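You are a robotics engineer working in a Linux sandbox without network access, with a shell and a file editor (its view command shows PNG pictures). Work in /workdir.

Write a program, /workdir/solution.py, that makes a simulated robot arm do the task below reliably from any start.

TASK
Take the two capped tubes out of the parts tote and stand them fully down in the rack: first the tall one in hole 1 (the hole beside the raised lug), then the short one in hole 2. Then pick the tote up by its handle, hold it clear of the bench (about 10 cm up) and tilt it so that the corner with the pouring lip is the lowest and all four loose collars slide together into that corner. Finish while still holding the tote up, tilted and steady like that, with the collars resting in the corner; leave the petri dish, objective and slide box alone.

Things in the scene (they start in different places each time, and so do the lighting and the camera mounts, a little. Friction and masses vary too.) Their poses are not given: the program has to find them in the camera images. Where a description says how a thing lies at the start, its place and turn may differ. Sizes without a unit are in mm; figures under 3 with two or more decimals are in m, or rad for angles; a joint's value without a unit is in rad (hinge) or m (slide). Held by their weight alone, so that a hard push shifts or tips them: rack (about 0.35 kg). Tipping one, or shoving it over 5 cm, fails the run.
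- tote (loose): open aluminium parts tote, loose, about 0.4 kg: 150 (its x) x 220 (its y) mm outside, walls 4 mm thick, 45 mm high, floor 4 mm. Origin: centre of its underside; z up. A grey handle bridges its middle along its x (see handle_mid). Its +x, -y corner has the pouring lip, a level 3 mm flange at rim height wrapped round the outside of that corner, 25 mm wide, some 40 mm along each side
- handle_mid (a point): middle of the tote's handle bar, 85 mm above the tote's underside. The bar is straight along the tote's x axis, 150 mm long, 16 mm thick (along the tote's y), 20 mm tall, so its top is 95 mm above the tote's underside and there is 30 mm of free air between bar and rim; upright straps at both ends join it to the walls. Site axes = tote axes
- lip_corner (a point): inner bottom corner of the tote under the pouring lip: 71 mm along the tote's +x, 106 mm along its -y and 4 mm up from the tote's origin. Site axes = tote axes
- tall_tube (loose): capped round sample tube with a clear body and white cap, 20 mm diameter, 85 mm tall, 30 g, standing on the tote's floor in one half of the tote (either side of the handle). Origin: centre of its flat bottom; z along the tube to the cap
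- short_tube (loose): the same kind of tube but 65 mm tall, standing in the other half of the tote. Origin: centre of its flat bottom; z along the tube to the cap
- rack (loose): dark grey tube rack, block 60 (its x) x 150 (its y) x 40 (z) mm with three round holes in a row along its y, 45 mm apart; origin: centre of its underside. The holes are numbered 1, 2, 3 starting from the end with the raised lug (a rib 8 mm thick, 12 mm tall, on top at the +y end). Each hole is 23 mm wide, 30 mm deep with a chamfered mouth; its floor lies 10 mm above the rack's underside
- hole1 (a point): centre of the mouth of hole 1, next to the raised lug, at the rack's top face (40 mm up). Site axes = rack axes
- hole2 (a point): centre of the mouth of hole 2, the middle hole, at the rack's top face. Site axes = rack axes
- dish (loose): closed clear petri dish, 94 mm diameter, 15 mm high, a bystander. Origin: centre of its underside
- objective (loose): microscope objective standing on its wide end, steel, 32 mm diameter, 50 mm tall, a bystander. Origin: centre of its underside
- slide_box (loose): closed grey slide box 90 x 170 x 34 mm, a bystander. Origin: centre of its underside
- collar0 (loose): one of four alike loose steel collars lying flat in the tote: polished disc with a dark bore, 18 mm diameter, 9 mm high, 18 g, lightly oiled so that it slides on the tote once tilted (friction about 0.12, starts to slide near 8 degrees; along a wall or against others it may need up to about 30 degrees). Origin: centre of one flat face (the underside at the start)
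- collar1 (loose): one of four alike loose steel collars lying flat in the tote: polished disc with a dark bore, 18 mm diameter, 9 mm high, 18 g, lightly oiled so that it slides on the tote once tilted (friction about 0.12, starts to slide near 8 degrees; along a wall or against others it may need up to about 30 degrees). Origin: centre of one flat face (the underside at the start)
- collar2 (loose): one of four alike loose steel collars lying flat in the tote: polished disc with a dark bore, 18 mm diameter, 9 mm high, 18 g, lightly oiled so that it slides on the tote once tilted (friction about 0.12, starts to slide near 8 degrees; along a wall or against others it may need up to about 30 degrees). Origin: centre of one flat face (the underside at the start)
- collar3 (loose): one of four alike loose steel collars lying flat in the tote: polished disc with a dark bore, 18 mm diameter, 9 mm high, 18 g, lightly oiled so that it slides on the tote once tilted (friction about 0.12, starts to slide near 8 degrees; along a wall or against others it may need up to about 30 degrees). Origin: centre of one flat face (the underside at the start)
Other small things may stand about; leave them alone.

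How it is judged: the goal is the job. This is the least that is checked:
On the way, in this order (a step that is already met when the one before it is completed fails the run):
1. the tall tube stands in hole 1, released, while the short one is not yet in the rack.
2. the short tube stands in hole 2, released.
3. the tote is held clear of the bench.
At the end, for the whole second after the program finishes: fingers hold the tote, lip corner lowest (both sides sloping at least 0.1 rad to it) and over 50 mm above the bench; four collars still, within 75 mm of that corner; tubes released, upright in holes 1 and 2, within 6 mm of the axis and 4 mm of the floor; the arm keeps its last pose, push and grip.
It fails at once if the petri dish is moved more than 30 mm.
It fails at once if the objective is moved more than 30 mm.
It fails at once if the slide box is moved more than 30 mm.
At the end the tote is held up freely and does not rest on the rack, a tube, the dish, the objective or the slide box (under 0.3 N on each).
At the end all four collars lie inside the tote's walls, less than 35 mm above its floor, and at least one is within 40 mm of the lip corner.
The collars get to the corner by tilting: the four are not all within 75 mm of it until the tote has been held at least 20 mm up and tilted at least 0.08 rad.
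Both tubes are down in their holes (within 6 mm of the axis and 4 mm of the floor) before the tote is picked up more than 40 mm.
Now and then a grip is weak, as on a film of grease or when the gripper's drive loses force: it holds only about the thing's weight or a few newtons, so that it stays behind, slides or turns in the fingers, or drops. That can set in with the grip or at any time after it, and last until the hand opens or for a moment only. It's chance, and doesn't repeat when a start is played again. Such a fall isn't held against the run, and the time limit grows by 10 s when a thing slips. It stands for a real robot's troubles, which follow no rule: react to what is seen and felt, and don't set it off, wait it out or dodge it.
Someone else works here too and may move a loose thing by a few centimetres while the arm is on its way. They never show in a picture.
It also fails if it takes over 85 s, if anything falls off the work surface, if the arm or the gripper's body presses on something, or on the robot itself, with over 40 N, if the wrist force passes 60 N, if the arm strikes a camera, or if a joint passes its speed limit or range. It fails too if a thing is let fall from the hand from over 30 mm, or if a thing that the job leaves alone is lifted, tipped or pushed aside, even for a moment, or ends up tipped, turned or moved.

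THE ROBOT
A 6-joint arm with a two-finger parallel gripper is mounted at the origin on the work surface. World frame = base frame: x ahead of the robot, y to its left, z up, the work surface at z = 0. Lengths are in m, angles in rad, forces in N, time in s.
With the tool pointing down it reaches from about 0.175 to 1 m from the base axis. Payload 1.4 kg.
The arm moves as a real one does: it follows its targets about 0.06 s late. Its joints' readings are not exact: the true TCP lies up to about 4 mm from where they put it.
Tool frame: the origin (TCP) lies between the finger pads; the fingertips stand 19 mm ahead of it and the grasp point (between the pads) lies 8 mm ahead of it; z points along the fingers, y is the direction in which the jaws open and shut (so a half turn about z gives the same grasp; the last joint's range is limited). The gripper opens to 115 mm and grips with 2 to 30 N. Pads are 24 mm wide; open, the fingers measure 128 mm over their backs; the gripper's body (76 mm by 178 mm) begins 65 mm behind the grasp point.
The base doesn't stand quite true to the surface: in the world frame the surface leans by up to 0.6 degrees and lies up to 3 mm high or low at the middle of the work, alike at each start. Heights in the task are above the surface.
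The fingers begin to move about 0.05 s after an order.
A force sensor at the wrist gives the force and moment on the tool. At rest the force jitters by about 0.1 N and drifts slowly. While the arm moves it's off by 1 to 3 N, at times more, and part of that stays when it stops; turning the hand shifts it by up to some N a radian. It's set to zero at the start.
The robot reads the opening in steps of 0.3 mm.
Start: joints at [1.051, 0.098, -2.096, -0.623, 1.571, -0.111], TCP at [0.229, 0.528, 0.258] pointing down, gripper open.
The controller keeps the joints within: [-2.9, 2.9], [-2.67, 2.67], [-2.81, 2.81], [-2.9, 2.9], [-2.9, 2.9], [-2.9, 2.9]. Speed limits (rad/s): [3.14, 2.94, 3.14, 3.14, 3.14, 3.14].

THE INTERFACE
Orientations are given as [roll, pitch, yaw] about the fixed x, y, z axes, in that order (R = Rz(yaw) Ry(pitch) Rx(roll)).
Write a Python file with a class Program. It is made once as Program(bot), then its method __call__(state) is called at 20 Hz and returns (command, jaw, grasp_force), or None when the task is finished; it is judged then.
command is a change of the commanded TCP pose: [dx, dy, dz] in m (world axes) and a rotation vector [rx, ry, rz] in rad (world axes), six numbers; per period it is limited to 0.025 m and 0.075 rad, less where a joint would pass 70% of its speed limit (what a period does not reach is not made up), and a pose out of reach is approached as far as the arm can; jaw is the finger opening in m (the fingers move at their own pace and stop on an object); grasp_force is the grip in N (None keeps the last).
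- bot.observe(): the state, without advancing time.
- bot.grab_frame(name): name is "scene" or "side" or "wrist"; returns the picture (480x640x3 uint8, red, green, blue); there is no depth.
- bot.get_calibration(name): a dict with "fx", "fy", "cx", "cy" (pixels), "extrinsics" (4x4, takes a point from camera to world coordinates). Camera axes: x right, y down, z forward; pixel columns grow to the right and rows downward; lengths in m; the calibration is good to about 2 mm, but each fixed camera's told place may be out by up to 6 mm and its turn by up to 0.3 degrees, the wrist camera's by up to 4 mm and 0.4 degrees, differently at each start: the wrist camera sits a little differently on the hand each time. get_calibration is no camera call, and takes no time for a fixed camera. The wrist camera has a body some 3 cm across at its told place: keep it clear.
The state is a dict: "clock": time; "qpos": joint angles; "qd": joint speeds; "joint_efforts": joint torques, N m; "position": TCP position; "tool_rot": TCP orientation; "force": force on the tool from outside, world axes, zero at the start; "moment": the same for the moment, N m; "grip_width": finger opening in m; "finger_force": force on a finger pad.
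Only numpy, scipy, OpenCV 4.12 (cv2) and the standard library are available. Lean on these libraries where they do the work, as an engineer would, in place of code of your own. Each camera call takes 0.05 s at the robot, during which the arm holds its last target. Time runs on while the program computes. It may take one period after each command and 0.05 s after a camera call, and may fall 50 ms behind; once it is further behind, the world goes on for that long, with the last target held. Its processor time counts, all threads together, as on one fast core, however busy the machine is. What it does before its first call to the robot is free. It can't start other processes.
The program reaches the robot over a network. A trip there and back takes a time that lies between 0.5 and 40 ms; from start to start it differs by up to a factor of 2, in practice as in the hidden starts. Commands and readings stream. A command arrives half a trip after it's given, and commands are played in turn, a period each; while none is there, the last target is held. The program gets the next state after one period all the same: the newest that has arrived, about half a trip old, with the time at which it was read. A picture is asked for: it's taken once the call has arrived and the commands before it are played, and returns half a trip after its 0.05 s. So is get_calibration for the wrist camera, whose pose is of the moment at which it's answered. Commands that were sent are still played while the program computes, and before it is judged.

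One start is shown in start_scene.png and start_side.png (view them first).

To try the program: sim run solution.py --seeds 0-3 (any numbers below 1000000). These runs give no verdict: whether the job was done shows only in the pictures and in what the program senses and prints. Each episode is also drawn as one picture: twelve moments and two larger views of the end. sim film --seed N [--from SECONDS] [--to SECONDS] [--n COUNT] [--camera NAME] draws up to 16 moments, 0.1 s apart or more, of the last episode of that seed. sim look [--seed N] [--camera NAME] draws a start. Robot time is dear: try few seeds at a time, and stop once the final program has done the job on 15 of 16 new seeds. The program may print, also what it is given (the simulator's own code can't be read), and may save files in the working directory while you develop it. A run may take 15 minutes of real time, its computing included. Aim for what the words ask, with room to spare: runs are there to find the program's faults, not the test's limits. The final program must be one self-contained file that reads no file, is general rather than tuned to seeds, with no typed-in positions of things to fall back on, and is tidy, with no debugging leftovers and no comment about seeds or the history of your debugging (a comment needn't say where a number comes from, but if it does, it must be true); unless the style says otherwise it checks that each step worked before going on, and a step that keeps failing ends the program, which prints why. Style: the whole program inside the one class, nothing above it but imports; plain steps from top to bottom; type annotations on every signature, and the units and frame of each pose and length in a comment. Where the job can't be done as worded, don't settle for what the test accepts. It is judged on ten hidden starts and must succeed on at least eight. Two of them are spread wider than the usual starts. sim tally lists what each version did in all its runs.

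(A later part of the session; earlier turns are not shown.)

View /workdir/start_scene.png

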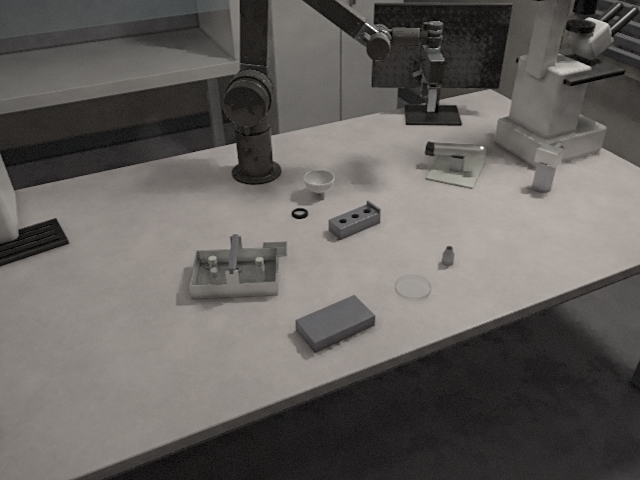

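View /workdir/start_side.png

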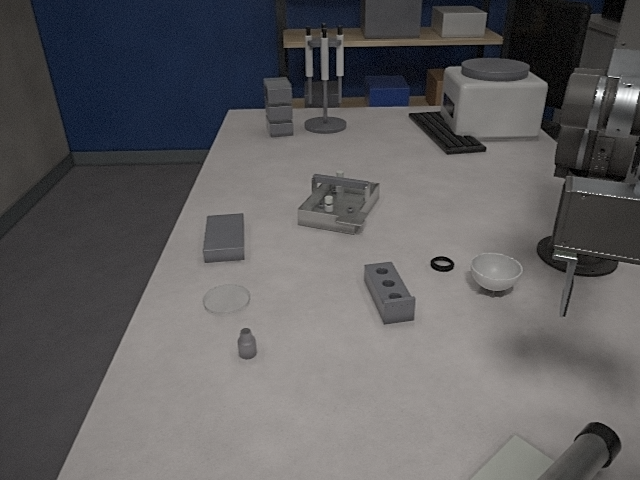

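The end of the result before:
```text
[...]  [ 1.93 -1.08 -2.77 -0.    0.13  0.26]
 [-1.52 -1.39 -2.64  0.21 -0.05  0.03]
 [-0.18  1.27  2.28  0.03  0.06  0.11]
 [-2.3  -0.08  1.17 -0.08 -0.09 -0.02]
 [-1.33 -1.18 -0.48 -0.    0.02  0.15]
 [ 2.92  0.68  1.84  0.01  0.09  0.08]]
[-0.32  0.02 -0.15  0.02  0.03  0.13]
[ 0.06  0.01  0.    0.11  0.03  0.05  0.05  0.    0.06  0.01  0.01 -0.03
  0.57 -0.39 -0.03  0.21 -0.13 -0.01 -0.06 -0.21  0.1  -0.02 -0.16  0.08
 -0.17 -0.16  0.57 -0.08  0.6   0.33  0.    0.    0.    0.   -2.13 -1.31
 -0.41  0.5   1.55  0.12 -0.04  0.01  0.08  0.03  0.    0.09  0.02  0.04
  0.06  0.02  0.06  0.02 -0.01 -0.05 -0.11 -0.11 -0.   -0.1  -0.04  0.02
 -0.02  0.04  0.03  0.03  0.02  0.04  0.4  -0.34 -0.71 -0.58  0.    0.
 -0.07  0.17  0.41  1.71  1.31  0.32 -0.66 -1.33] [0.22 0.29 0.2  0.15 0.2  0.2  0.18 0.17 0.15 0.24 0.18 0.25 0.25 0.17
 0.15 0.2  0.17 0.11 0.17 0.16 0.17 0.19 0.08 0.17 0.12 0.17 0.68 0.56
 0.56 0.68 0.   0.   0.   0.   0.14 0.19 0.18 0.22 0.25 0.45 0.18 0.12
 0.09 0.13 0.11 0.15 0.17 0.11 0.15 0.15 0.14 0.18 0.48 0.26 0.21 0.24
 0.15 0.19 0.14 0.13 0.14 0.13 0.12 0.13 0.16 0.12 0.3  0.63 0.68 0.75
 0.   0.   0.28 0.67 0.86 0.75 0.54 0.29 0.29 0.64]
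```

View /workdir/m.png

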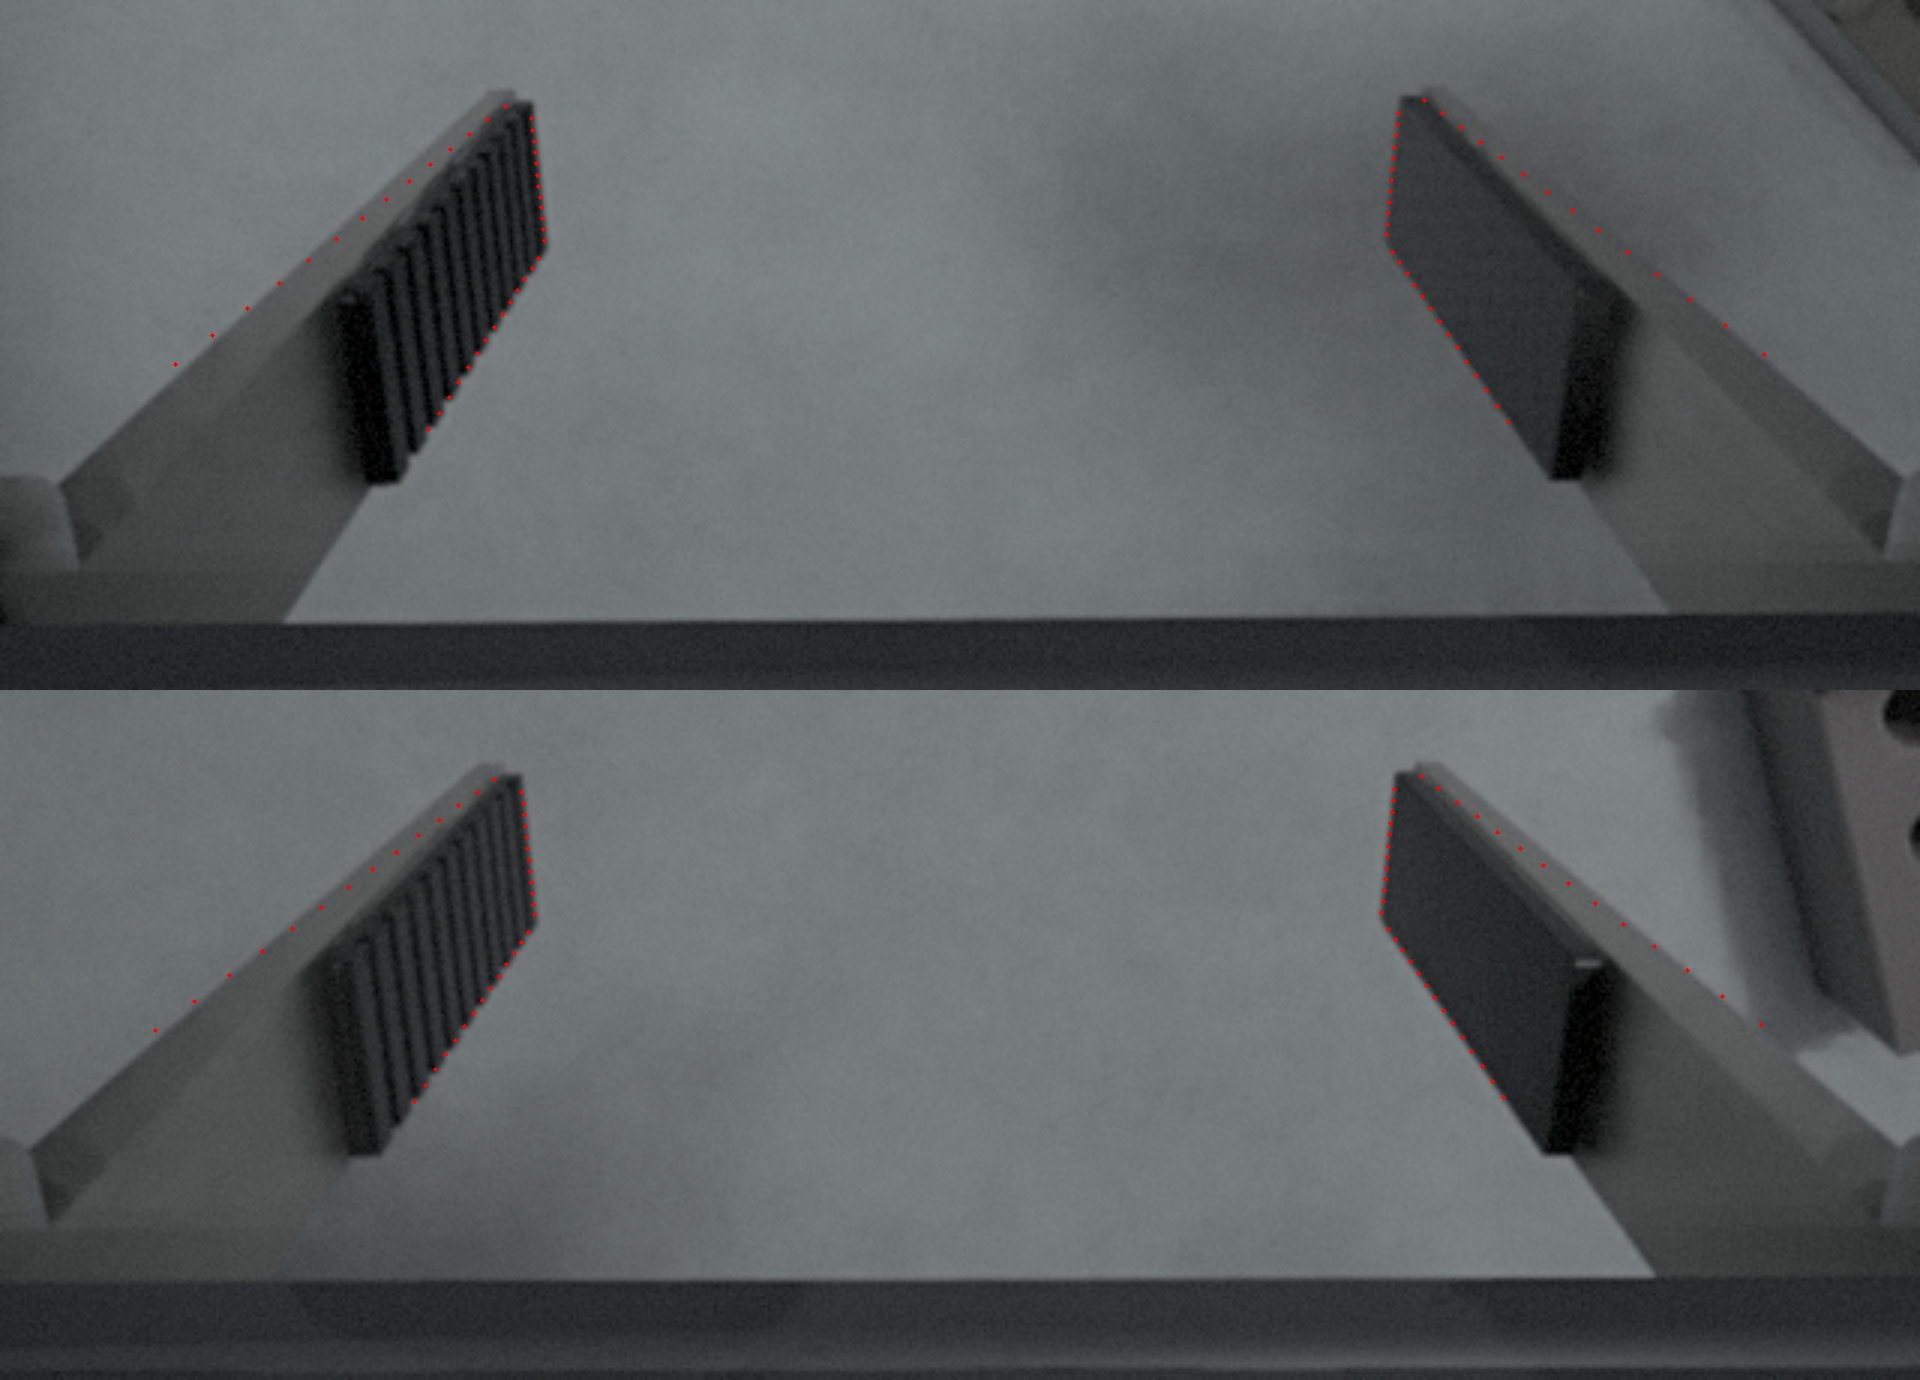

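```bash
cd /workdir; cat > solution.py <<'E'
from typing import Any, Callable, Generator, NamedTuple, Optional, Sequence

import cv2
import numpy as np
from scipy.optimize import least_squares
from scipy.spatial.transform import Rotation


class Program:
    """Racks the two tubes, then lifts the tote and tilts its collars into the lip corner.

    Lengths are in m, angles in rad, forces in N and times in s, unless a comment says mm.
    A pose is a 4x4 matrix from a thing's own frame to the world frame, unless its comment
    names another frame. Things are found by matching their edges to the pictures: roughly
    with the fixed cameras, then exactly with the wrist camera just before they are touched.
    """

    class Failed(Exception):
        """A step did not work; the text says why."""

    class View(NamedTuple):
        image: np.ndarray  # per pixel: log brightness and two colour differences
        clear: np.ndarray  # per pixel: 1 where the hand is not in the way
        lens: np.ndarray  # 3x3 camera matrix, pixels
        camera: np.ndarray  # pose of the camera
        tool: np.ndarray  # pose of the TCP when the picture was taken

    class Shape(NamedTuple):
        edges: np.ndarray  # n x 2 x 3 ends of straight edges, own frame
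        outline: np.ndarray  # the level ones among them that a search from above goes by
        solids: np.ndarray  # n x 2 x 3 opposite corners of boxes that hide edges, own frame
        length: float = 0.0  # for a tube: its length along its own z

    class Tube(NamedTuple):
        name: str
        length: float
        hole_y: float  # its hole's place along the rack's y
        depth: float  # how far the fingertips reach down past its top

    Command = tuple[np.ndarray, float, float]
    Steps = Generator[Command, None, Any]

    PERIOD = 0.05
    TRIES = 5
    TUBES = (Tube("tall tube", 0.085, 0.045, 0.034), Tube("short tube", 0.065, 0.0, 0.028))
    TUBE_RADIUS = 0.010
    CAP_RADIUS = 0.0105
    TOTE_FLOOR = 0.004  # tote frame z
    HANDLE_MID = np.array([0.0, 0.0, 0.085])  # tote frame
    LIP_CORNER = np.array([0.071, -0.106, 0.004])  # tote frame
    RACK_TOP = 0.040  # rack frame z
    HOLE_FLOOR = 0.010  # rack frame z
    FINGERTIP = 0.019  # tool frame z
    FULLY_OPEN = 0.115
    TRAVEL_Z = 0.19  # world z of the TCP at which a carried tube clears everything
    POUR_TILT = 0.60

    def __init__(self, bot: Any) -> None:
        cv2.setNumThreads(1)
        self.bot = bot
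        self.tote_shape = self._make_tote()
        self.rack_shape = self._make_rack()
        self.collar_shape = self._make_collar()
        self.state: dict = {}
        self.goal = np.eye(4)  # pose at which the TCP is wanted now
        self.mount = np.eye(4)  # pose of the wrist camera in the tool frame
        self.tote = np.eye(4)  # pose of the tote as last seen
        self.rack = np.eye(4)  # pose of the rack as last seen
        self.jaw = self.FULLY_OPEN
        self.grip = 15.0
        self.steps = self._job()

    def __call__(self, state: dict) -> Optional[Command]:
        self.state = state
        try:
            return next(self.steps, None)
        except self.Failed as reason:
            print(f"Stopped: {reason}")
            return None

    # ---------------------------------------------------------------- the job

    def _job(self) -> Steps:
        self.goal = self._tool()
        self._calibrate_wrist_camera()
        fixed = [self._look("scene"), self._look("side")]
        self.tote = self._find_on_bench(self.tote_shape, fixed)
        self.rack = self._find_on_bench(self.rack_shape, fixed)
        for tube in self.TUBES:
            yield from self._retry(f"racking the {tube.name}", self._rack_tube, tube)
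        yield from self._retry("tilting the tote", self._pour)
        print("Done: both tubes are racked and the collars rest in the lip corner.")

    def _retry(self, what: str, step: Callable[..., Steps], *args: Any) -> Steps:
        for _ in range(self.TRIES):
            try:
                return (yield from step(*args))
            except self.Failed as reason:
                print(f"{self.state['clock']:.1f} s, {what}: {reason}")
                yield from self._rise()
        raise self.Failed(f"{what} failed {self.TRIES} times")

    def _rack_tube(self, tube: Tube) -> Steps:
        foot = yield from self._find_tube_in_tote(tube)
        yield from self._pick_standing_tube(tube, foot)
        yield from self._insert_tube(tube)

    def _find_tube_in_tote(self, tube: Tube) -> Steps:
        """Looks into both halves of the tote; returns the tube's foot, tote frame."""
        views = []
        sides = sorted((-0.05, 0.05), key=lambda y: np.linalg.norm(
            self._apply(self.tote, (0, y, 0)) - self.goal[:3, 3]))
        for y in sides:
            yield from self._move(self._above(self._apply(self.tote, (0, y, 0.19)), self._yaw(self.tote), 0.05))
            yield from self._wait(0.2)
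            view = self._look("wrist")
            self.tote = self._locate(self.tote_shape, view, self.tote)
            views.append(self._seen_from(self.tote, view))
        shape = self._make_tube(tube.length)
        found = [self._search(shape, views, (0, y, self.TOTE_FLOOR), (0.062, 0.040), 0.0008)[0]
                 for y in (-0.057, 0.057)]
        self.log("tubes", [(round(s, 2), p[:3, 3].round(4)) for s, p in found])
        score, pose = max(found, key=lambda match: match[0])
        return pose[:3, 3]

    def _pick_standing_tube(self, tube: Tube, foot: np.ndarray) -> Steps:
        """Takes the tube whose foot is given in the tote frame."""
        shape = self._make_tube(tube.length)
        self.jaw = 0.05
        yaw = self._yaw(self.tote) + np.pi / 2
        yield from self._move(self._above(self._apply(self.tote, (foot[0], foot[1], 0.16)), yaw))
        yield from self._move(self._above(self._apply(self.tote, (foot[0], foot[1], 0.13)), yaw))
        yield from self._settle()
        view = self._look("wrist")
        score, pose = self._search(shape, [view], self._apply(self.tote, foot), (0.005, 0.005), 0.0005)[0]
        pose = self._fit(shape, view, pose, (0.002, 0.002, 0.002, 0, 0, 0))
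        self.log("tube", score, (pose[:3, 3] - self._apply(self.tote, foot)).round(4))
        top = pose[:3, 3] + (0, 0, tube.length)
        yield from self._move(self._above(top + (0, 0, 0.03), yaw))
        yield from self._settle()
        if (yield from self._feel_to(self._above(top + (0, 0, self.FINGERTIP - tube.depth), yaw), 0.06, 6.0)):
            raise self.Failed("the fingers met something on the way down")
        yield from self._settle()
        self._look("wrist")
        yield from self._close(15.0)
        self._look("wrist")
        yield from self._rise()

    def _insert_tube(self, tube: Tube) -> Steps:
        hang = tube.length - tube.depth + self.FINGERTIP  # tool frame z of the tube's foot
        yaw = self._yaw(self.rack) + np.pi / 2
        yield from self._move(self._above(self._apply(self.rack, (0, 0, self.TRAVEL_Z)), yaw, 0.05))
        yield from self._wait(0.2)
        self.rack = self._locate(self.rack_shape, self._look("wrist"), self.rack)
        yaw = self._yaw(self.rack) + np.pi / 2
        yield from self._move(self._above(self._apply(self.rack, (0, tube.hole_y, self.RACK_TOP + hang + 0.025)), yaw))
        yield from self._settle()
        self.rack = self._locate(self.rack_shape, self._look("wrist"), self.rack)
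        yield from self._move(self._above(self._apply(self.rack, (0, tube.hole_y, self.RACK_TOP + hang + 0.008)), yaw))
        yield from self._settle()
        self._look("wrist")
        end = self._above(self._apply(self.rack, (0, tube.hole_y, self.HOLE_FLOOR + hang - 0.008)), yaw)
        touched = yield from self._feel_to(end, 0.025, 4.0)
        self.log("insert", touched, self._tool()[2, 3] - hang - self.rack[2, 3])
        self._look("wrist")
        self.jaw = 0.05
        yield from self._wait(0.5)
        yield from self._rise()
        self._look("wrist")

    def _pour(self) -> Steps:
        self.jaw = 0.06
        yield from self._move(self._above(self._apply(self.tote, (0, 0, 0.19)), self._yaw(self.tote), 0.05))
        yield from self._wait(0.2)
        self.tote = self._locate(self.tote_shape, self._look("wrist"), self.tote)
        yield from self._move(self._above(self._apply(self.tote, (0, 0, 0.13)), self._yaw(self.tote)))
        yield from self._settle()
        self.tote = self._locate(self.tote_shape, self._look("wrist"), self.tote)
        if (yield from self._feel_to(self._above(self._apply(self.tote, self.HANDLE_MID), self._yaw(self.tote)), 0.06, 6.0)):
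            raise self.Failed("the fingers met something on the way down")
        yield from self._settle()
        yield from self._close(30.0)
        self._look("wrist")
        lifted = self._pose((0, 0, 0.10)) @ self.goal
        yield from self._move(lifted, 0.12)
        self._look("wrist")
        tilted = lifted.copy()
        axis = self.tote[:3, :3] @ np.array([1, 1, 0]) / np.sqrt(2)
        tilted[:3, :3] = Rotation.from_rotvec(self.POUR_TILT * axis).as_matrix() @ lifted[:3, :3]
        tilted[2, 3] += 0.06
        yield from self._move(tilted, 0.12, 0.35)
        yield from self._wait(0.6)
        self._look("wrist")
        yield from self._wait(0.6)
        self._look("wrist")

    # ---------------------------------------------------------------- moving

    def _step(self, goal: np.ndarray, trim: Sequence[float] = (0, 0, 0)) -> Command:
        """The command that takes the TCP on to the pose goal, plus a world-frame shift."""
        turn = Rotation.from_matrix(goal[:3, :3] @ self.goal[:3, :3].T).as_rotvec()
        command = np.r_[goal[:3, 3] - self.goal[:3, 3] + trim, turn]
        self.goal = goal
        return command, self.jaw, self.grip

    def _wait(self, time: float) -> Steps:
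        for _ in range(round(time / self.PERIOD)):
            yield self._step(self.goal)

    def _between(self, start: np.ndarray, end: np.ndarray, share: float) -> np.ndarray:
        """The pose that lies the given share of the way from pose start to pose end."""
        turn = Rotation.from_matrix(end[:3, :3] @ start[:3, :3].T).as_rotvec()
        pose = start + share * (end - start)
        pose[:3, :3] = Rotation.from_rotvec(share * turn).as_matrix() @ start[:3, :3]
        return pose

    def _move(self, end: np.ndarray, speed: float = 0.4, turn_speed: float = 1.4) -> Steps:
        """Goes smoothly to the TCP pose end; the speeds are peak values in m/s and rad/s."""
        start = self.goal
        distance = np.linalg.norm(end[:3, 3] - start[:3, 3])
        turn = Rotation.from_matrix(end[:3, :3] @ start[:3, :3].T).magnitude()
        swing = abs(np.arctan2(end[1, 3], end[0, 3]) - np.arctan2(start[1, 3], start[0, 3]))
        time = 1.5 * max(distance / speed, turn / turn_speed, (turn + swing) / 2.0, np.sqrt(distance / 0.8))
        count = int(time / self.PERIOD) + 1
        for share in np.arange(1, count + 1) / count:
            yield self._step(self._between(start, end, share * share * (3 - 2 * share)))

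    def _settle(self) -> Steps:
        """Trims away what the arm's friction and sag leave between the TCP and its goal."""
        yield from self._wait(0.2)
        for _ in range(16):
            error = self.goal[:3, 3] - self.state["position"]
            if np.linalg.norm(error) < 0.0006:
                break
            yield self._step(self.goal, 0.2 * error)

    def _feel_to(self, end: np.ndarray, speed: float, limit: float) -> Steps:
        """Goes steadily to the TCP pose end; returns True if a force over limit stopped it."""
        start, rest = self.goal, self.state["force"]
        count = int(np.linalg.norm(end[:3, 3] - start[:3, 3]) / speed / self.PERIOD) + 1
        for index in range(1, count + 5):
            if np.linalg.norm(self.state["force"] - rest) > limit:
                yield self._step(self._between(start, end, max(index - 4, 0) / count))
                return True
            yield self._step(self._between(start, end, min(index / count, 1)))
        return False

    def _rise(self) -> Steps:
        """Goes straight up to travelling height."""
        yield from self._move(self._pose((0, 0, max(self.TRAVEL_Z - self.goal[2, 3], 0))) @ self.goal, 0.2)

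    def _close(self, force: float) -> Steps:
        """Shuts the jaws and waits until they stand still."""
        self.jaw, self.grip = 0.0, force
        yield from self._wait(0.25)
        for _ in range(30):
            width = self.state["grip_width"]
            yield from self._wait(0.1)
            if abs(self.state["grip_width"] - width) < 0.0004:
                break

    def _above(self, point: np.ndarray, yaw: float, back: float = 0.0) -> np.ndarray:
        """A TCP pose pointing down at a world point, set back along the tool's x.

        Of the two equal grasps, yaw and yaw + pi, it takes the one that needs the least
        turning while the last joint stays well inside its range.
        """
        radial = np.arctan2(point[1], point[0])
        options = radial + (yaw + np.array([0, np.pi]) - radial + np.pi) % (2 * np.pi) - np.pi
        cost = np.abs(options - self._yaw(self.goal)) + 10 * (np.abs(options - radial) > 2.2)
        return self._pose(point, (0, 0, options[cost.argmin()])) @ self._pose((-back, 0, 0), (np.pi, 0, 0))

    # ---------------------------------------------------------------- seeing

    def _look(self, name: str) -> View:
        """Takes a picture with the named camera."""
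        rgb = self.bot.grab_frame(name)
        told = self.bot.get_calibration(name)
        self.state = self.bot.observe()
        return self._make_view(name, rgb, told)

    def _make_view(self, name: str, rgb: np.ndarray, told: dict) -> View:
        lens = np.array([[told["fx"], 0, told["cx"]], [0, told["fy"], told["cy"]], [0, 0, 1]])
        mix = np.array([[0.33, 0.34, 0.33], [0.8, -0.8, 0], [0.4, 0.4, -0.8]])
        image = cv2.transform(np.log(rgb.astype(np.float32) + 15), mix)
        image[..., 1:] = cv2.GaussianBlur(image[..., 1:], (0, 0), 1.0)
        clear = np.ones(rgb.shape[:2], np.float32)
        view = self.View(cv2.GaussianBlur(image, (0, 0), 0.7), clear, lens, np.array(told["extrinsics"]), self._tool())
        if name != "wrist":
            return view
        view = view._replace(camera=view.camera @ self.mount, tool=view.camera @ np.linalg.inv(self.told))
        half = self.state["grip_width"] / 2
        for side in (-1, 1):
            finger = [(x, side * (half + y), z) for x in (-0.013, 0.013)  # tool frame
                      for y, z in ((-0.001, 0.02), (0.007, 0.02), (-0.001, -0.06), (0.017, -0.06))]
            self._hide(view, self._apply(view.tool, finger))
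        clear[390:] = 0
        return view

    def _hide(self, view: View, points: np.ndarray) -> None:
        """Marks the part of the picture that the hull of these world points covers as not clear."""
        cv2.fillConvexPoly(view.clear, cv2.convexHull(self._project(view, points).astype(np.int32)), 0)

    def _seen_from(self, pose: np.ndarray, view: View) -> View:
        """The same picture, with the frame of the thing at this pose in place of the world frame."""
        inverse = np.linalg.inv(pose)
        return view._replace(camera=inverse @ view.camera, tool=inverse @ view.tool)

    def _calibrate_wrist_camera(self) -> None:
        """Finds where the wrist camera really sits from where it shows the finger pads."""
        self.told = np.linalg.inv(self._tool()) @ self.bot.get_calibration("wrist")["extrinsics"]
        view = self._look("wrist")
        view = self._seen_from(view.tool, view)._replace(clear=np.ones_like(view.clear))
        half = 500 * self.state["grip_width"]  # mm, as are the pads' edges, tool frame
        edges = np.vstack([self._path((9, y, 18), (-10.5, y, 18), (-10.5, y, -20)) for y in (-half, half)])
        pads = self.Shape(edges, edges, np.empty((0, 2, 3)))
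        pose = self._fit(pads, view, np.eye(4), (0.003, 0.003, 0.003, 0.002, 0.002, 0.002), (14, 8, 4, 2))
        self.log("mount", pose[:3, 3].round(4), self._support(pads, view, pose))
        self.mount = np.linalg.inv(self.told) @ np.linalg.inv(pose) @ self.told

    def _find_on_bench(self, shape: Shape, views: list[View]) -> np.ndarray:
        """Searches the bench in front of the robot; returns the thing's rough pose."""
        score, pose = self._search(shape, views, (0.52, 0, 0), (0.32, 0.50), 0.004, np.arange(60) * np.pi / 30)[0]
        self.log("bench", score, pose[:3, 3], self._yaw(pose))
        return pose

    def _locate(self, shape: Shape, view: View, guess: np.ndarray) -> np.ndarray:
        """The exact pose of the tote or rack, which stands within some cm of the pose guess."""
        yaws = self._yaw(guess) + np.arange(-0.36, 0.37, 0.04)
        score, pose = self._search(shape, [view], guess[:3, 3], (0.06, 0.06), 0.002, yaws)[0]
        poses = [self._fit(shape, view, pose @ self._pose(turn=(0, 0, flip)), (0.004, 0.004, 0.004, 0, 0, 0.04))
                 for flip in (0, np.pi)]
        support = [self._support(shape, view, pose) for pose in poses]
        pose = poses[int(np.argmax(support))]
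        self.log("locate", round(score, 2), np.round(support, 2), pose[:3, 3].round(4), round(self._yaw(pose), 3))
        return pose

    def _edge_map(self, view: View, corner: np.ndarray, cell: float, size: np.ndarray) -> np.ndarray:
        """Edge strength and doubled edge angle on a level grid that starts at a world point."""
        grid = np.array([[cell, 0, corner[0]], [0, cell, corner[1]], [0, 0, corner[2]], [0, 0, 1]])
        warp = view.lens @ np.linalg.inv(view.camera)[:3] @ grid
        flags = cv2.INTER_LINEAR | cv2.WARP_INVERSE_MAP
        flat = cv2.warpPerspective(view.image, warp, tuple(size), flags=flags, borderMode=cv2.BORDER_REPLICATE)
        clear = cv2.warpPerspective(view.clear, warp, tuple(size), flags=flags)
        dx = cv2.Sobel(flat, cv2.CV_32F, 1, 0, scale=1 / 8)
        dy = cv2.Sobel(flat, cv2.CV_32F, 0, 1, scale=1 / 8)
        xx, yy, xy = (dx * dx).sum(2), (dy * dy).sum(2), (dx * dy).sum(2)
        weight = clear / (xx + yy + np.float32(7 * cell + 0.001) ** 2)
        return cv2.GaussianBlur(np.dstack([(yy - xx) * weight, -2 * xy * weight]), (0, 0), 0.8)

    def _search(self, shape: Shape, views: list[View], centre: Sequence[float], reach: Sequence[float],
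                cell: float, yaws: Sequence[float] = (0.0,), count: int = 1) -> list[tuple[float, np.ndarray]]:
        """Tries the shape level at every yaw and grid point within reach (x, y) of a world point.

        Returns the count best matches, each as a score of at most 1 and a pose.
        """
        rim = int(np.linalg.norm(shape.outline[..., :2], axis=2).max() / cell) + 2
        half = np.round(np.array(reach) / cell).astype(int)
        scores = np.zeros((len(yaws), 2 * half[1] + 1, 2 * half[0] + 1), np.float32)
        total = np.zeros(len(yaws), np.float32)
        for height in np.unique(shape.outline[:, 0, 2]):
            corner = centre + np.r_[-(half + rim) * cell, height]
            seen = sum(self._edge_map(view, corner, cell, 2 * (half + rim) + 1) for view in views) / len(views)
            level = shape.outline[shape.outline[:, 0, 2] == height]
            for index, yaw in enumerate(yaws):
                template = np.zeros((2 * rim + 1, 2 * rim + 1, 2), np.float32)
                for start, end in self._apply(self._pose(turn=(0, 0, yaw)), level)[..., :2] / cell + rim:
                    angle = 2 * np.arctan2(end[1] - start[1], end[0] - start[0])
                    cv2.line(template, np.round(start).astype(int), np.round(end).astype(int),
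                             (np.cos(angle), np.sin(angle)))
                scores[index] += cv2.matchTemplate(seen, template, cv2.TM_CCORR)
                total[index] += np.count_nonzero(template.any(2))
        scores /= total[:, None, None]
        matches = []
        for _ in range(count):
            index, row, column = np.unravel_index(scores.argmax(), scores.shape)
            place = centre + np.r_[((column, row) - half) * cell, 0]
            matches.append((float(scores[index, row, column]), self._pose(place, (0, 0, yaws[index]))))
            rows, columns = np.ogrid[:scores.shape[1], :scores.shape[2]]
            scores[:, np.hypot(rows - row, columns - column) < 1.4 * rim] = -1
        return matches

    def _visible(self, shape: Shape, view: View, pose: np.ndarray) -> tuple[np.ndarray, np.ndarray]:
        """Points along the shape's edges that the camera can see, and the edges' directions; own frame."""
        eye = np.linalg.solve(pose, view.camera[:, 3])[:3]
        edges = shape.edges
        along = edges[:, 1] - edges[:, 0]
        lengths = np.linalg.norm(along, axis=1)
        counts = np.ceil(lengths / 0.003).astype(int)
        shares = np.concatenate([(np.arange(count) + 0.5) / count for count in counts])
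        points = np.repeat(edges[:, 0], counts, 0) + shares[:, None] * np.repeat(along, counts, 0)
        directions = np.repeat(along / lengths[:, None], counts, 0)
        rays = eye - points + 1e-9
        crossings = (shape.solids[None] - points[:, None, None]) / rays[:, None, None]
        enter, leave = crossings.min(2).max(2), crossings.max(2).min(2)
        hidden = (leave > np.maximum(enter, 0) + 0.003).any(1)
        keep = ~hidden & (self._sample(view.clear, self._project(view, self._apply(pose, points))[None])[0] > 0.99)
        return points[keep], directions[keep]

    def _nearest_edges(self, shape: Shape, view: View, pose: np.ndarray, reach: int) -> tuple[np.ndarray, ...]:
        """Looks across each visible edge point for the strongest image edge within reach pixels.

        Returns the points (own frame), the pixels found, the edges' normals in the picture
        and a weight from 0 (no edge) to 1.
        """
        points, directions = self._visible(shape, view, pose)
        if len(points) < 8:
            raise self.Failed("the thing looked for is out of the picture")
        pixels = self._project(view, self._apply(pose, points))
        tangents = self._project(view, self._apply(pose, points + 1e-4 * directions)) - pixels
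        tangents /= np.linalg.norm(tangents, axis=1, keepdims=True)
        normals = tangents[:, ::-1] * (-1, 1)
        offsets = np.arange(-reach - 0.75, reach + 0.8, 0.25)
        across = pixels[:, None] + offsets[:, None] * normals[:, None]
        profile = sum(self._sample(view.image, across + shift * tangents[:, None]) for shift in (-1.5, 0, 1.5)) / 3
        slope = np.linalg.norm(profile[:, 4:] - profile[:, :-4], axis=2)
        peaks = slope[:, 1:-1] * ((slope[:, 1:-1] >= slope[:, :-2]) & (slope[:, 1:-1] >= slope[:, 2:]))
        offsets = offsets[3:-3]
        best = (peaks / (1 + (offsets / reach) ** 2)).argmax(1)
        strength = peaks[np.arange(len(best)), best] ** 2
        return points, pixels + offsets[best, None] * normals, normals, strength / (strength + 0.02 ** 2)

    def _fit(self, shape: Shape, view: View, pose: np.ndarray, slack: Sequence[float],
             reaches: Sequence[int] = (4, 3, 2, 2)) -> np.ndarray:
        """Refines a pose until the shape's edges lie on the picture's.

        slack is how far the pose may be out along and about its own x, y and z; 0 fixes it.
        """
        def moved(change: np.ndarray) -> np.ndarray:
            return pose @ self._pose(*np.split(change * slack, 2))

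        def misfit(change: np.ndarray) -> np.ndarray:
            gaps = self._project(view, self._apply(moved(change), points)) - pixels
            return np.r_[(gaps * normals).sum(1) * weights, 0.5 * change]

        change = np.zeros(6)
        for reach in reaches:
            points, pixels, normals, weights = self._nearest_edges(shape, view, moved(change), reach)
            change = least_squares(misfit, change, loss="cauchy", f_scale=reach / 3, max_nfev=6).x
        return moved(change)

    def _support(self, shape: Shape, view: View, pose: np.ndarray) -> float:
        """The share of the shape's visible edges that the picture shows where this pose puts them."""
        points, pixels, _, weights = self._nearest_edges(shape, view, pose, 2)
        gaps = np.linalg.norm(self._project(view, self._apply(pose, points)) - pixels, axis=1)
        return float(np.mean(weights * (gaps < 1.3)))

    # ---------------------------------------------------------------- shapes (given in mm, own frame)

    def _make_tote(self) -> Shape:
        lip = self._path((35, -110, 45), (35, -135, 45), (100, -135, 45), (100, -70, 45), (75, -70, 45))
        rim = self._path((35, -110, 45), (-75, -110, 45), (-75, 110, 45), (75, 110, 45), (75, -70, 45))
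        base, handle = self._rectangle(75, 110, 0), self._rectangle(75, 8, 95)
        edges = [lip, rim, base, handle, self._rectangle(71, 106, 45), self._rectangle(71, 106, 4)]
        outline = [lip, base, handle, self._rectangle(73, 108, 45)]
        solids = [((-75, -110, 0), (75, 110, 4)), ((-75, -8, 75), (75, 8, 95)),
                  ((-75, -110, 0), (-71, 110, 45)), ((71, -110, 0), (75, 110, 45)),
                  ((-75, -110, 0), (75, -106, 45)), ((-75, 106, 0), (75, 110, 45)),
                  ((-75, -15, 45), (-71, 15, 85)), ((71, -15, 45), (75, 15, 85)),
                  ((35, -135, 42), (100, -110, 45)), ((75, -135, 42), (100, -70, 45))]
        return self.Shape(np.vstack(edges), np.vstack(outline), np.array(solids) / 1000)

    def _make_rack(self) -> Shape:
        top = self._path((-30, 67, 40), (-30, -75, 40), (30, -75, 40), (30, 67, 40), (-30, 67, 40))
        block = [top, self._rectangle(30, 75, 0), self._rectangle(30, 4, 52) + (0, 0.071, 0)]
        bores = [self._circle(11.5, 37) + (0, y, 0) for y in (-0.045, 0, 0.045)]
        mouths = [self._circle(13, 40) + (0, y, 0) for y in (-0.045, 0, 0.045)]
        solids = [((-30, -75, 0), (30, 75, 36)), ((-30, 67, 0), (30, 75, 52))]
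        return self.Shape(np.vstack(block + bores), np.vstack(block + mouths), np.array(solids) / 1000)

    def _make_tube(self, length: float) -> Shape:
        cap = self._circle(1000 * self.CAP_RADIUS, 1000 * length)
        return self.Shape(cap, cap, np.empty((0, 2, 3)), length)

    def _make_collar(self) -> Shape:
        face = np.vstack([self._circle(9, 9), self._circle(4.5, 9)])
        return self.Shape(face, face, np.empty((0, 2, 3)))

    @staticmethod
    def _path(*corners: Sequence[float]) -> np.ndarray:
        """The edges, in m, that join corners given in mm."""
        return np.stack([corners[:-1], corners[1:]], axis=1) / 1000

    def _rectangle(self, x: float, y: float, z: float) -> np.ndarray:
        return self._path((x, y, z), (-x, y, z), (-x, -y, z), (x, -y, z), (x, y, z))

    def _circle(self, radius: float, z: float) -> np.ndarray:
        return self._path(*[(radius * np.cos(a), radius * np.sin(a), z) for a in np.linspace(0, 2 * np.pi, 33)])

    # ---------------------------------------------------------------- geometry

    def _tool(self) -> np.ndarray:
        """The pose of the TCP as the joints read it."""
        return self._pose(self.state["position"], Rotation.from_euler("xyz", self.state["tool_rot"]).as_rotvec())

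    @staticmethod
    def _pose(place: Sequence[float] = (0, 0, 0), turn: Sequence[float] = (0, 0, 0)) -> np.ndarray:
        """The pose with this origin and rotation vector."""
        pose = np.eye(4)
        pose[:3, :3], pose[:3, 3] = cv2.Rodrigues(np.array(turn, float))[0], place
        return pose

    @staticmethod
    def _yaw(pose: np.ndarray) -> float:
        return float(np.arctan2(pose[1, 0], pose[0, 0]))

    @staticmethod
    def _apply(pose: np.ndarray, points: Any) -> np.ndarray:
        """Takes points from the pose's own frame to the frame the pose is given in."""
        return np.asarray(points) @ pose[:3, :3].T + pose[:3, 3]

    @staticmethod
    def _project(view: View, points: np.ndarray) -> np.ndarray:
        """The pixels at which world points appear."""
        rays = (points - view.camera[:3, 3]) @ view.camera[:3, :3] @ view.lens.T
        return rays[..., :2] / rays[..., 2:]

    @staticmethod
    def _sample(image: np.ndarray, pixels: np.ndarray) -> np.ndarray:
        return cv2.remap(image, pixels.astype(np.float32), None, cv2.INTER_LINEAR)

    def log(self, *a): print(round(self.state['clock'],2),*a)
E
cat > off1.py <<'E'
from solution import *
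import pickle,glob,time
def draw(P,im,shape,v,pose,k=2,col=(255,0,0)):
    for u in P._project(v,P._apply(pose,P._visible(shape,v,pose)[0])): cv2.circle(im,(int((u[0]+.5)*k),int((u[1]+.5)*k)),1,col,-1)
class Bot:
    def grab_frame(s,n): return s.r[1]
    def get_calibration(s,n): return s.r[2]
    def observe(s): return s.r[3]
if __name__=='__main__':
  ims=[]
  for f in sorted(glob.glob('d/c*')):
    rec,T,K=pickle.load(open(f,'rb')); b=Bot(); P=Program(b); b.r=rec[2]; P.state=rec[2][3]; P._calibrate_wrist_camera()
    V=[]
    for r in rec: b.r=r; V.append(P._look(r[0]))
    t=time.time();T=P._find_on_bench(P.tote_shape,V[:2]);K=P._find_on_bench(P.rack_shape,V[:2]);print('t',time.time()-t)
    o=[];vs=[]
    for i in range(3,8):
        t=time.time();sh=P.rack_shape if i<5 else P.tote_shape
        p=P._locate(sh,V[i],K if i<5 else T); im=cv2.resize(rec[i][1],None,fx=2,fy=2); draw(P,im,sh,V[i],p); o.append(im)
        if i>4: vs.append(P._seen_from(p,V[i]))
    print('t',time.time()-t)
    for L in(.085,.065):
        sh=P._make_tube(L)
        for vv in (vs[:2],vs[2:]):
          for y in(-.057,.057):
            m=P._search(sh,vv,(0,y,.004),(.062,.04),.0008,count=2); print(L,y,len(vv),[(round(s,2),p[:2,3].round(4)) for s,p in m])
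            if len(vv)==2: draw(P,o[2],sh,vs[0],m[0][1],col=(0,255,0) if L>.07 else (0,0,255))
    ims.append(np.hstack([o[0][:600,400:900],o[2][:600,400:1280],o[3][:600,0:900]]))
  cv2.imwrite('m.png',np.vstack(ims)[...,::-1])
E
python3 off1.py
```

View /workdir/m.png

```text
0.26 mount [-0.0013 -0.0022  0.0021] 0.9959497451782227
7.67 bench 0.3615751564502716 [ 0.532 -0.188  0.   ] 0.10471975511965977
7.67 bench 0.47017934918403625 [0.54  0.264 0.   ] -0.2094395102393192
t 1.7903501987457275
7.67 locate 0.63 [0.7  0.57] [5.368e-01 2.607e-01 5.000e-04] -0.178
7.67 locate 0.54 [0.8  0.67] [0.5383 0.2603 0.0019] -0.175
7.67 locate 0.54 [0.7  0.65] [ 0.5319 -0.1952  0.0032] 0.12
7.67 locate 0.59 [0.82 0.76] [ 0.5321 -0.1957  0.0033] 0.121
7.67 locate 0.55 [0.84 0.82] [ 0.5323 -0.1965  0.0042] 0.119
t 0.3139944076538086
0.085 -0.057 2 [(0.53, array([ 0.004 , -0.0642])), (0.42, array([ 0.0416, -0.077 ]))]
0.085 0.057 2 [(0.41, array([-0.0032,  0.033 ])), (0.39, array([0.0456, 0.0562]))]
0.085 -0.057 1 [(0.67, array([ 0.0384, -0.0258])), (0.58, array([ 0.0128, -0.0178]))]
0.085 0.057 1 [(0.58, array([0.0024, 0.0194])), (0.54, array([0.0608, 0.0658]))]
0.065 -0.057 2 [(0.45, array([ 0.0024, -0.0746])), (0.44, array([ 0.02  , -0.0202]))]
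0.065 0.057 2 [(0.53, array([-0.0064,  0.0298])), (0.51, array([0.0504, 0.085 ]))]
0.065 -0.057 1 [(0.77, array([-0.004, -0.065])), (0.68, array([ 0.0328, -0.0226]))]
0.065 0.057 1 [(0.59, array([-0.0224,  0.0794])), (0.59, array([-0.024 ,  0.0586]))]
0.23 mount [-0.     -0.001  -0.0006] 0.9959452748298645
6.82 bench 0.2987934350967407 [0.572 0.028 0.   ] -1.884955592153876
6.82 bench 0.3119106590747833 [0.412 0.212 0.   ] -0.10471975511965972
t 1.856513261795044
6.82 locate 0.52 [0.72 0.62] [ 0.4036  0.2314 -0.003 ] -0.084
6.82 locate 0.55 [0.72 0.66] [0.4044 0.2323 0.0014] -0.082
6.82 locate 0.62 [0.66 0.59] [0.5743 0.0297 0.0006] -1.907
6.82 locate 0.58 [0.77 0.73] [0.5769 0.0288 0.0032] -1.911
6.82 locate 0.52 [0.84 0.75] [0.5754 0.029  0.0026] -1.911
t 0.3252115249633789
0.085 -0.057 2 [(0.54, array([-0.0032, -0.065 ])), (0.41, array([-0.0272, -0.0274]))]
0.085 0.057 2 [(0.43, array([0.032, 0.077])), (0.42, array([-0.044 ,  0.0746]))]
0.085 -0.057 1 [(0.6, array([-0.004 , -0.0658])), (0.46, array([-0.0048, -0.0202]))]
0.085 0.057 1 [(0.54, array([-0.0192,  0.029 ])), (0.53, array([-0.0576,  0.0762]))]
0.065 -0.057 2 [(0.53, array([-0.0016, -0.0746])), (0.41, array([-0.028 , -0.0258]))]
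0.065 0.057 2 [(0.55, array([-0.0112,  0.0242])), (0.47, array([0.0376, 0.0578]))]
0.065 -0.057 1 [(0.78, array([ 0.0048, -0.0778])), (0.47, array([-0.0144, -0.049 ]))]
0.065 0.057 1 [(0.64, array([-0.056,  0.077])), (0.6, array([-0.0128,  0.025 ]))]
0.24 mount [ 0.0022  0.0001 -0.002 ] 0.9953590631484985
10.07 bench 0.3528752624988556 [ 0.588 -0.06   0.   ] 0.41887902047863906
10.07 bench 0.41014769673347473 [0.616 0.2   0.   ] 0.10471975511965977
t 2.0100510120391846
10.07 locate 0.6 [0.74 0.63] [0.6092 0.2056 0.0007] 0.121
10.07 locate 0.6 [0.75 0.72] [0.609  0.2058 0.0012] 0.122
10.07 locate 0.59 [0.71 0.67] [ 0.5805 -0.0537  0.0031] 0.473
10.07 locate 0.6 [0.62 0.64] [ 0.5816 -0.0536  0.0038] -2.676
10.07 locate 0.51 [0.78 0.78] [ 0.5817 -0.055   0.0039] -2.667
t 0.35465002059936523
0.085 -0.057 2 [(0.38, array([ 0.0232, -0.017 ])), (0.35, array([-0.0208, -0.0562]))]
0.085 0.057 2 [(0.35, array([0.    , 0.0554])), (0.34, array([-0.0232,  0.017 ]))]
0.085 -0.057 1 [(0.6, array([ 0.012 , -0.0634])), (0.56, array([-0.0472, -0.0642]))]
0.085 0.057 1 [(0.62, array([-0.0224,  0.061 ])), (0.48, array([-0.048,  0.041]))]
0.065 -0.057 2 [(0.39, array([-0.0424, -0.085 ])), (0.38, array([ 0.0328, -0.021 ]))]
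0.065 0.057 2 [(0.46, array([-0.0032,  0.0554])), (0.45, array([-0.0232,  0.0618]))]
0.065 -0.057 1 [(0.6, array([ 0.02 , -0.077])), (0.54, array([-0.0272, -0.0642]))]
0.065 0.057 1 [(0.72, array([-0.0168,  0.061 ])), (0.46, array([-0.0448,  0.0386]))]
0.22 mount [0.0017 0.0004 0.0035] 0.9920576214790344
10.75 bench 0.36944931745529175 [ 0.524 -0.248  0.   ] -2.3038346126325155
10.75 bench 0.41766318678855896 [0.584 0.32  0.   ] 0.0
t 2.0010924339294434
10.75 locate 0.65 [0.81 0.62] [0.5868 0.3199 0.0006] 0.002
10.75 locate 0.62 [0.79 0.73] [0.5866 0.32   0.0007] 0.003
10.75 locate 0.6 [0.67 0.64] [ 0.5294 -0.2497  0.0024] -2.28
10.75 locate 0.62 [0.78 0.75] [ 0.5307 -0.2506  0.0039] -2.277
10.75 locate 0.5 [0.55 0.5 ] [ 5.292e-01 -2.489e-01  4.000e-04] -2.274
t 0.34848952293395996
0.085 -0.057 2 [(0.64, array([ 0.0008, -0.0546])), (0.35, array([ 0.0216, -0.0594]))]
0.085 0.057 2 [(0.45, array([0.0384, 0.0754])), (0.41, array([-0.0368,  0.0762]))]
0.085 -0.057 1 [(0.62, array([ 0.0032, -0.0554])), (0.6, array([ 0.02  , -0.0666]))]
0.085 0.057 1 [(0.51, array([-0.0464,  0.0194])), (0.47, array([-0.0496,  0.0794]))]
0.065 -0.057 2 [(0.53, array([ 0.0032, -0.065 ])), (0.38, array([ 0.0248, -0.0674]))]
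0.065 0.057 2 [(0.45, array([0.0024, 0.057 ])), (0.36, array([0.044 , 0.0762]))]
0.065 -0.057 1 [(0.9, array([ 0.0104, -0.0682])), (0.56, array([ 0.0168, -0.0402]))]
0.065 0.057 1 [(0.57, array([0.0128, 0.0314])), (0.53, array([-0.0488,  0.0834]))]
```

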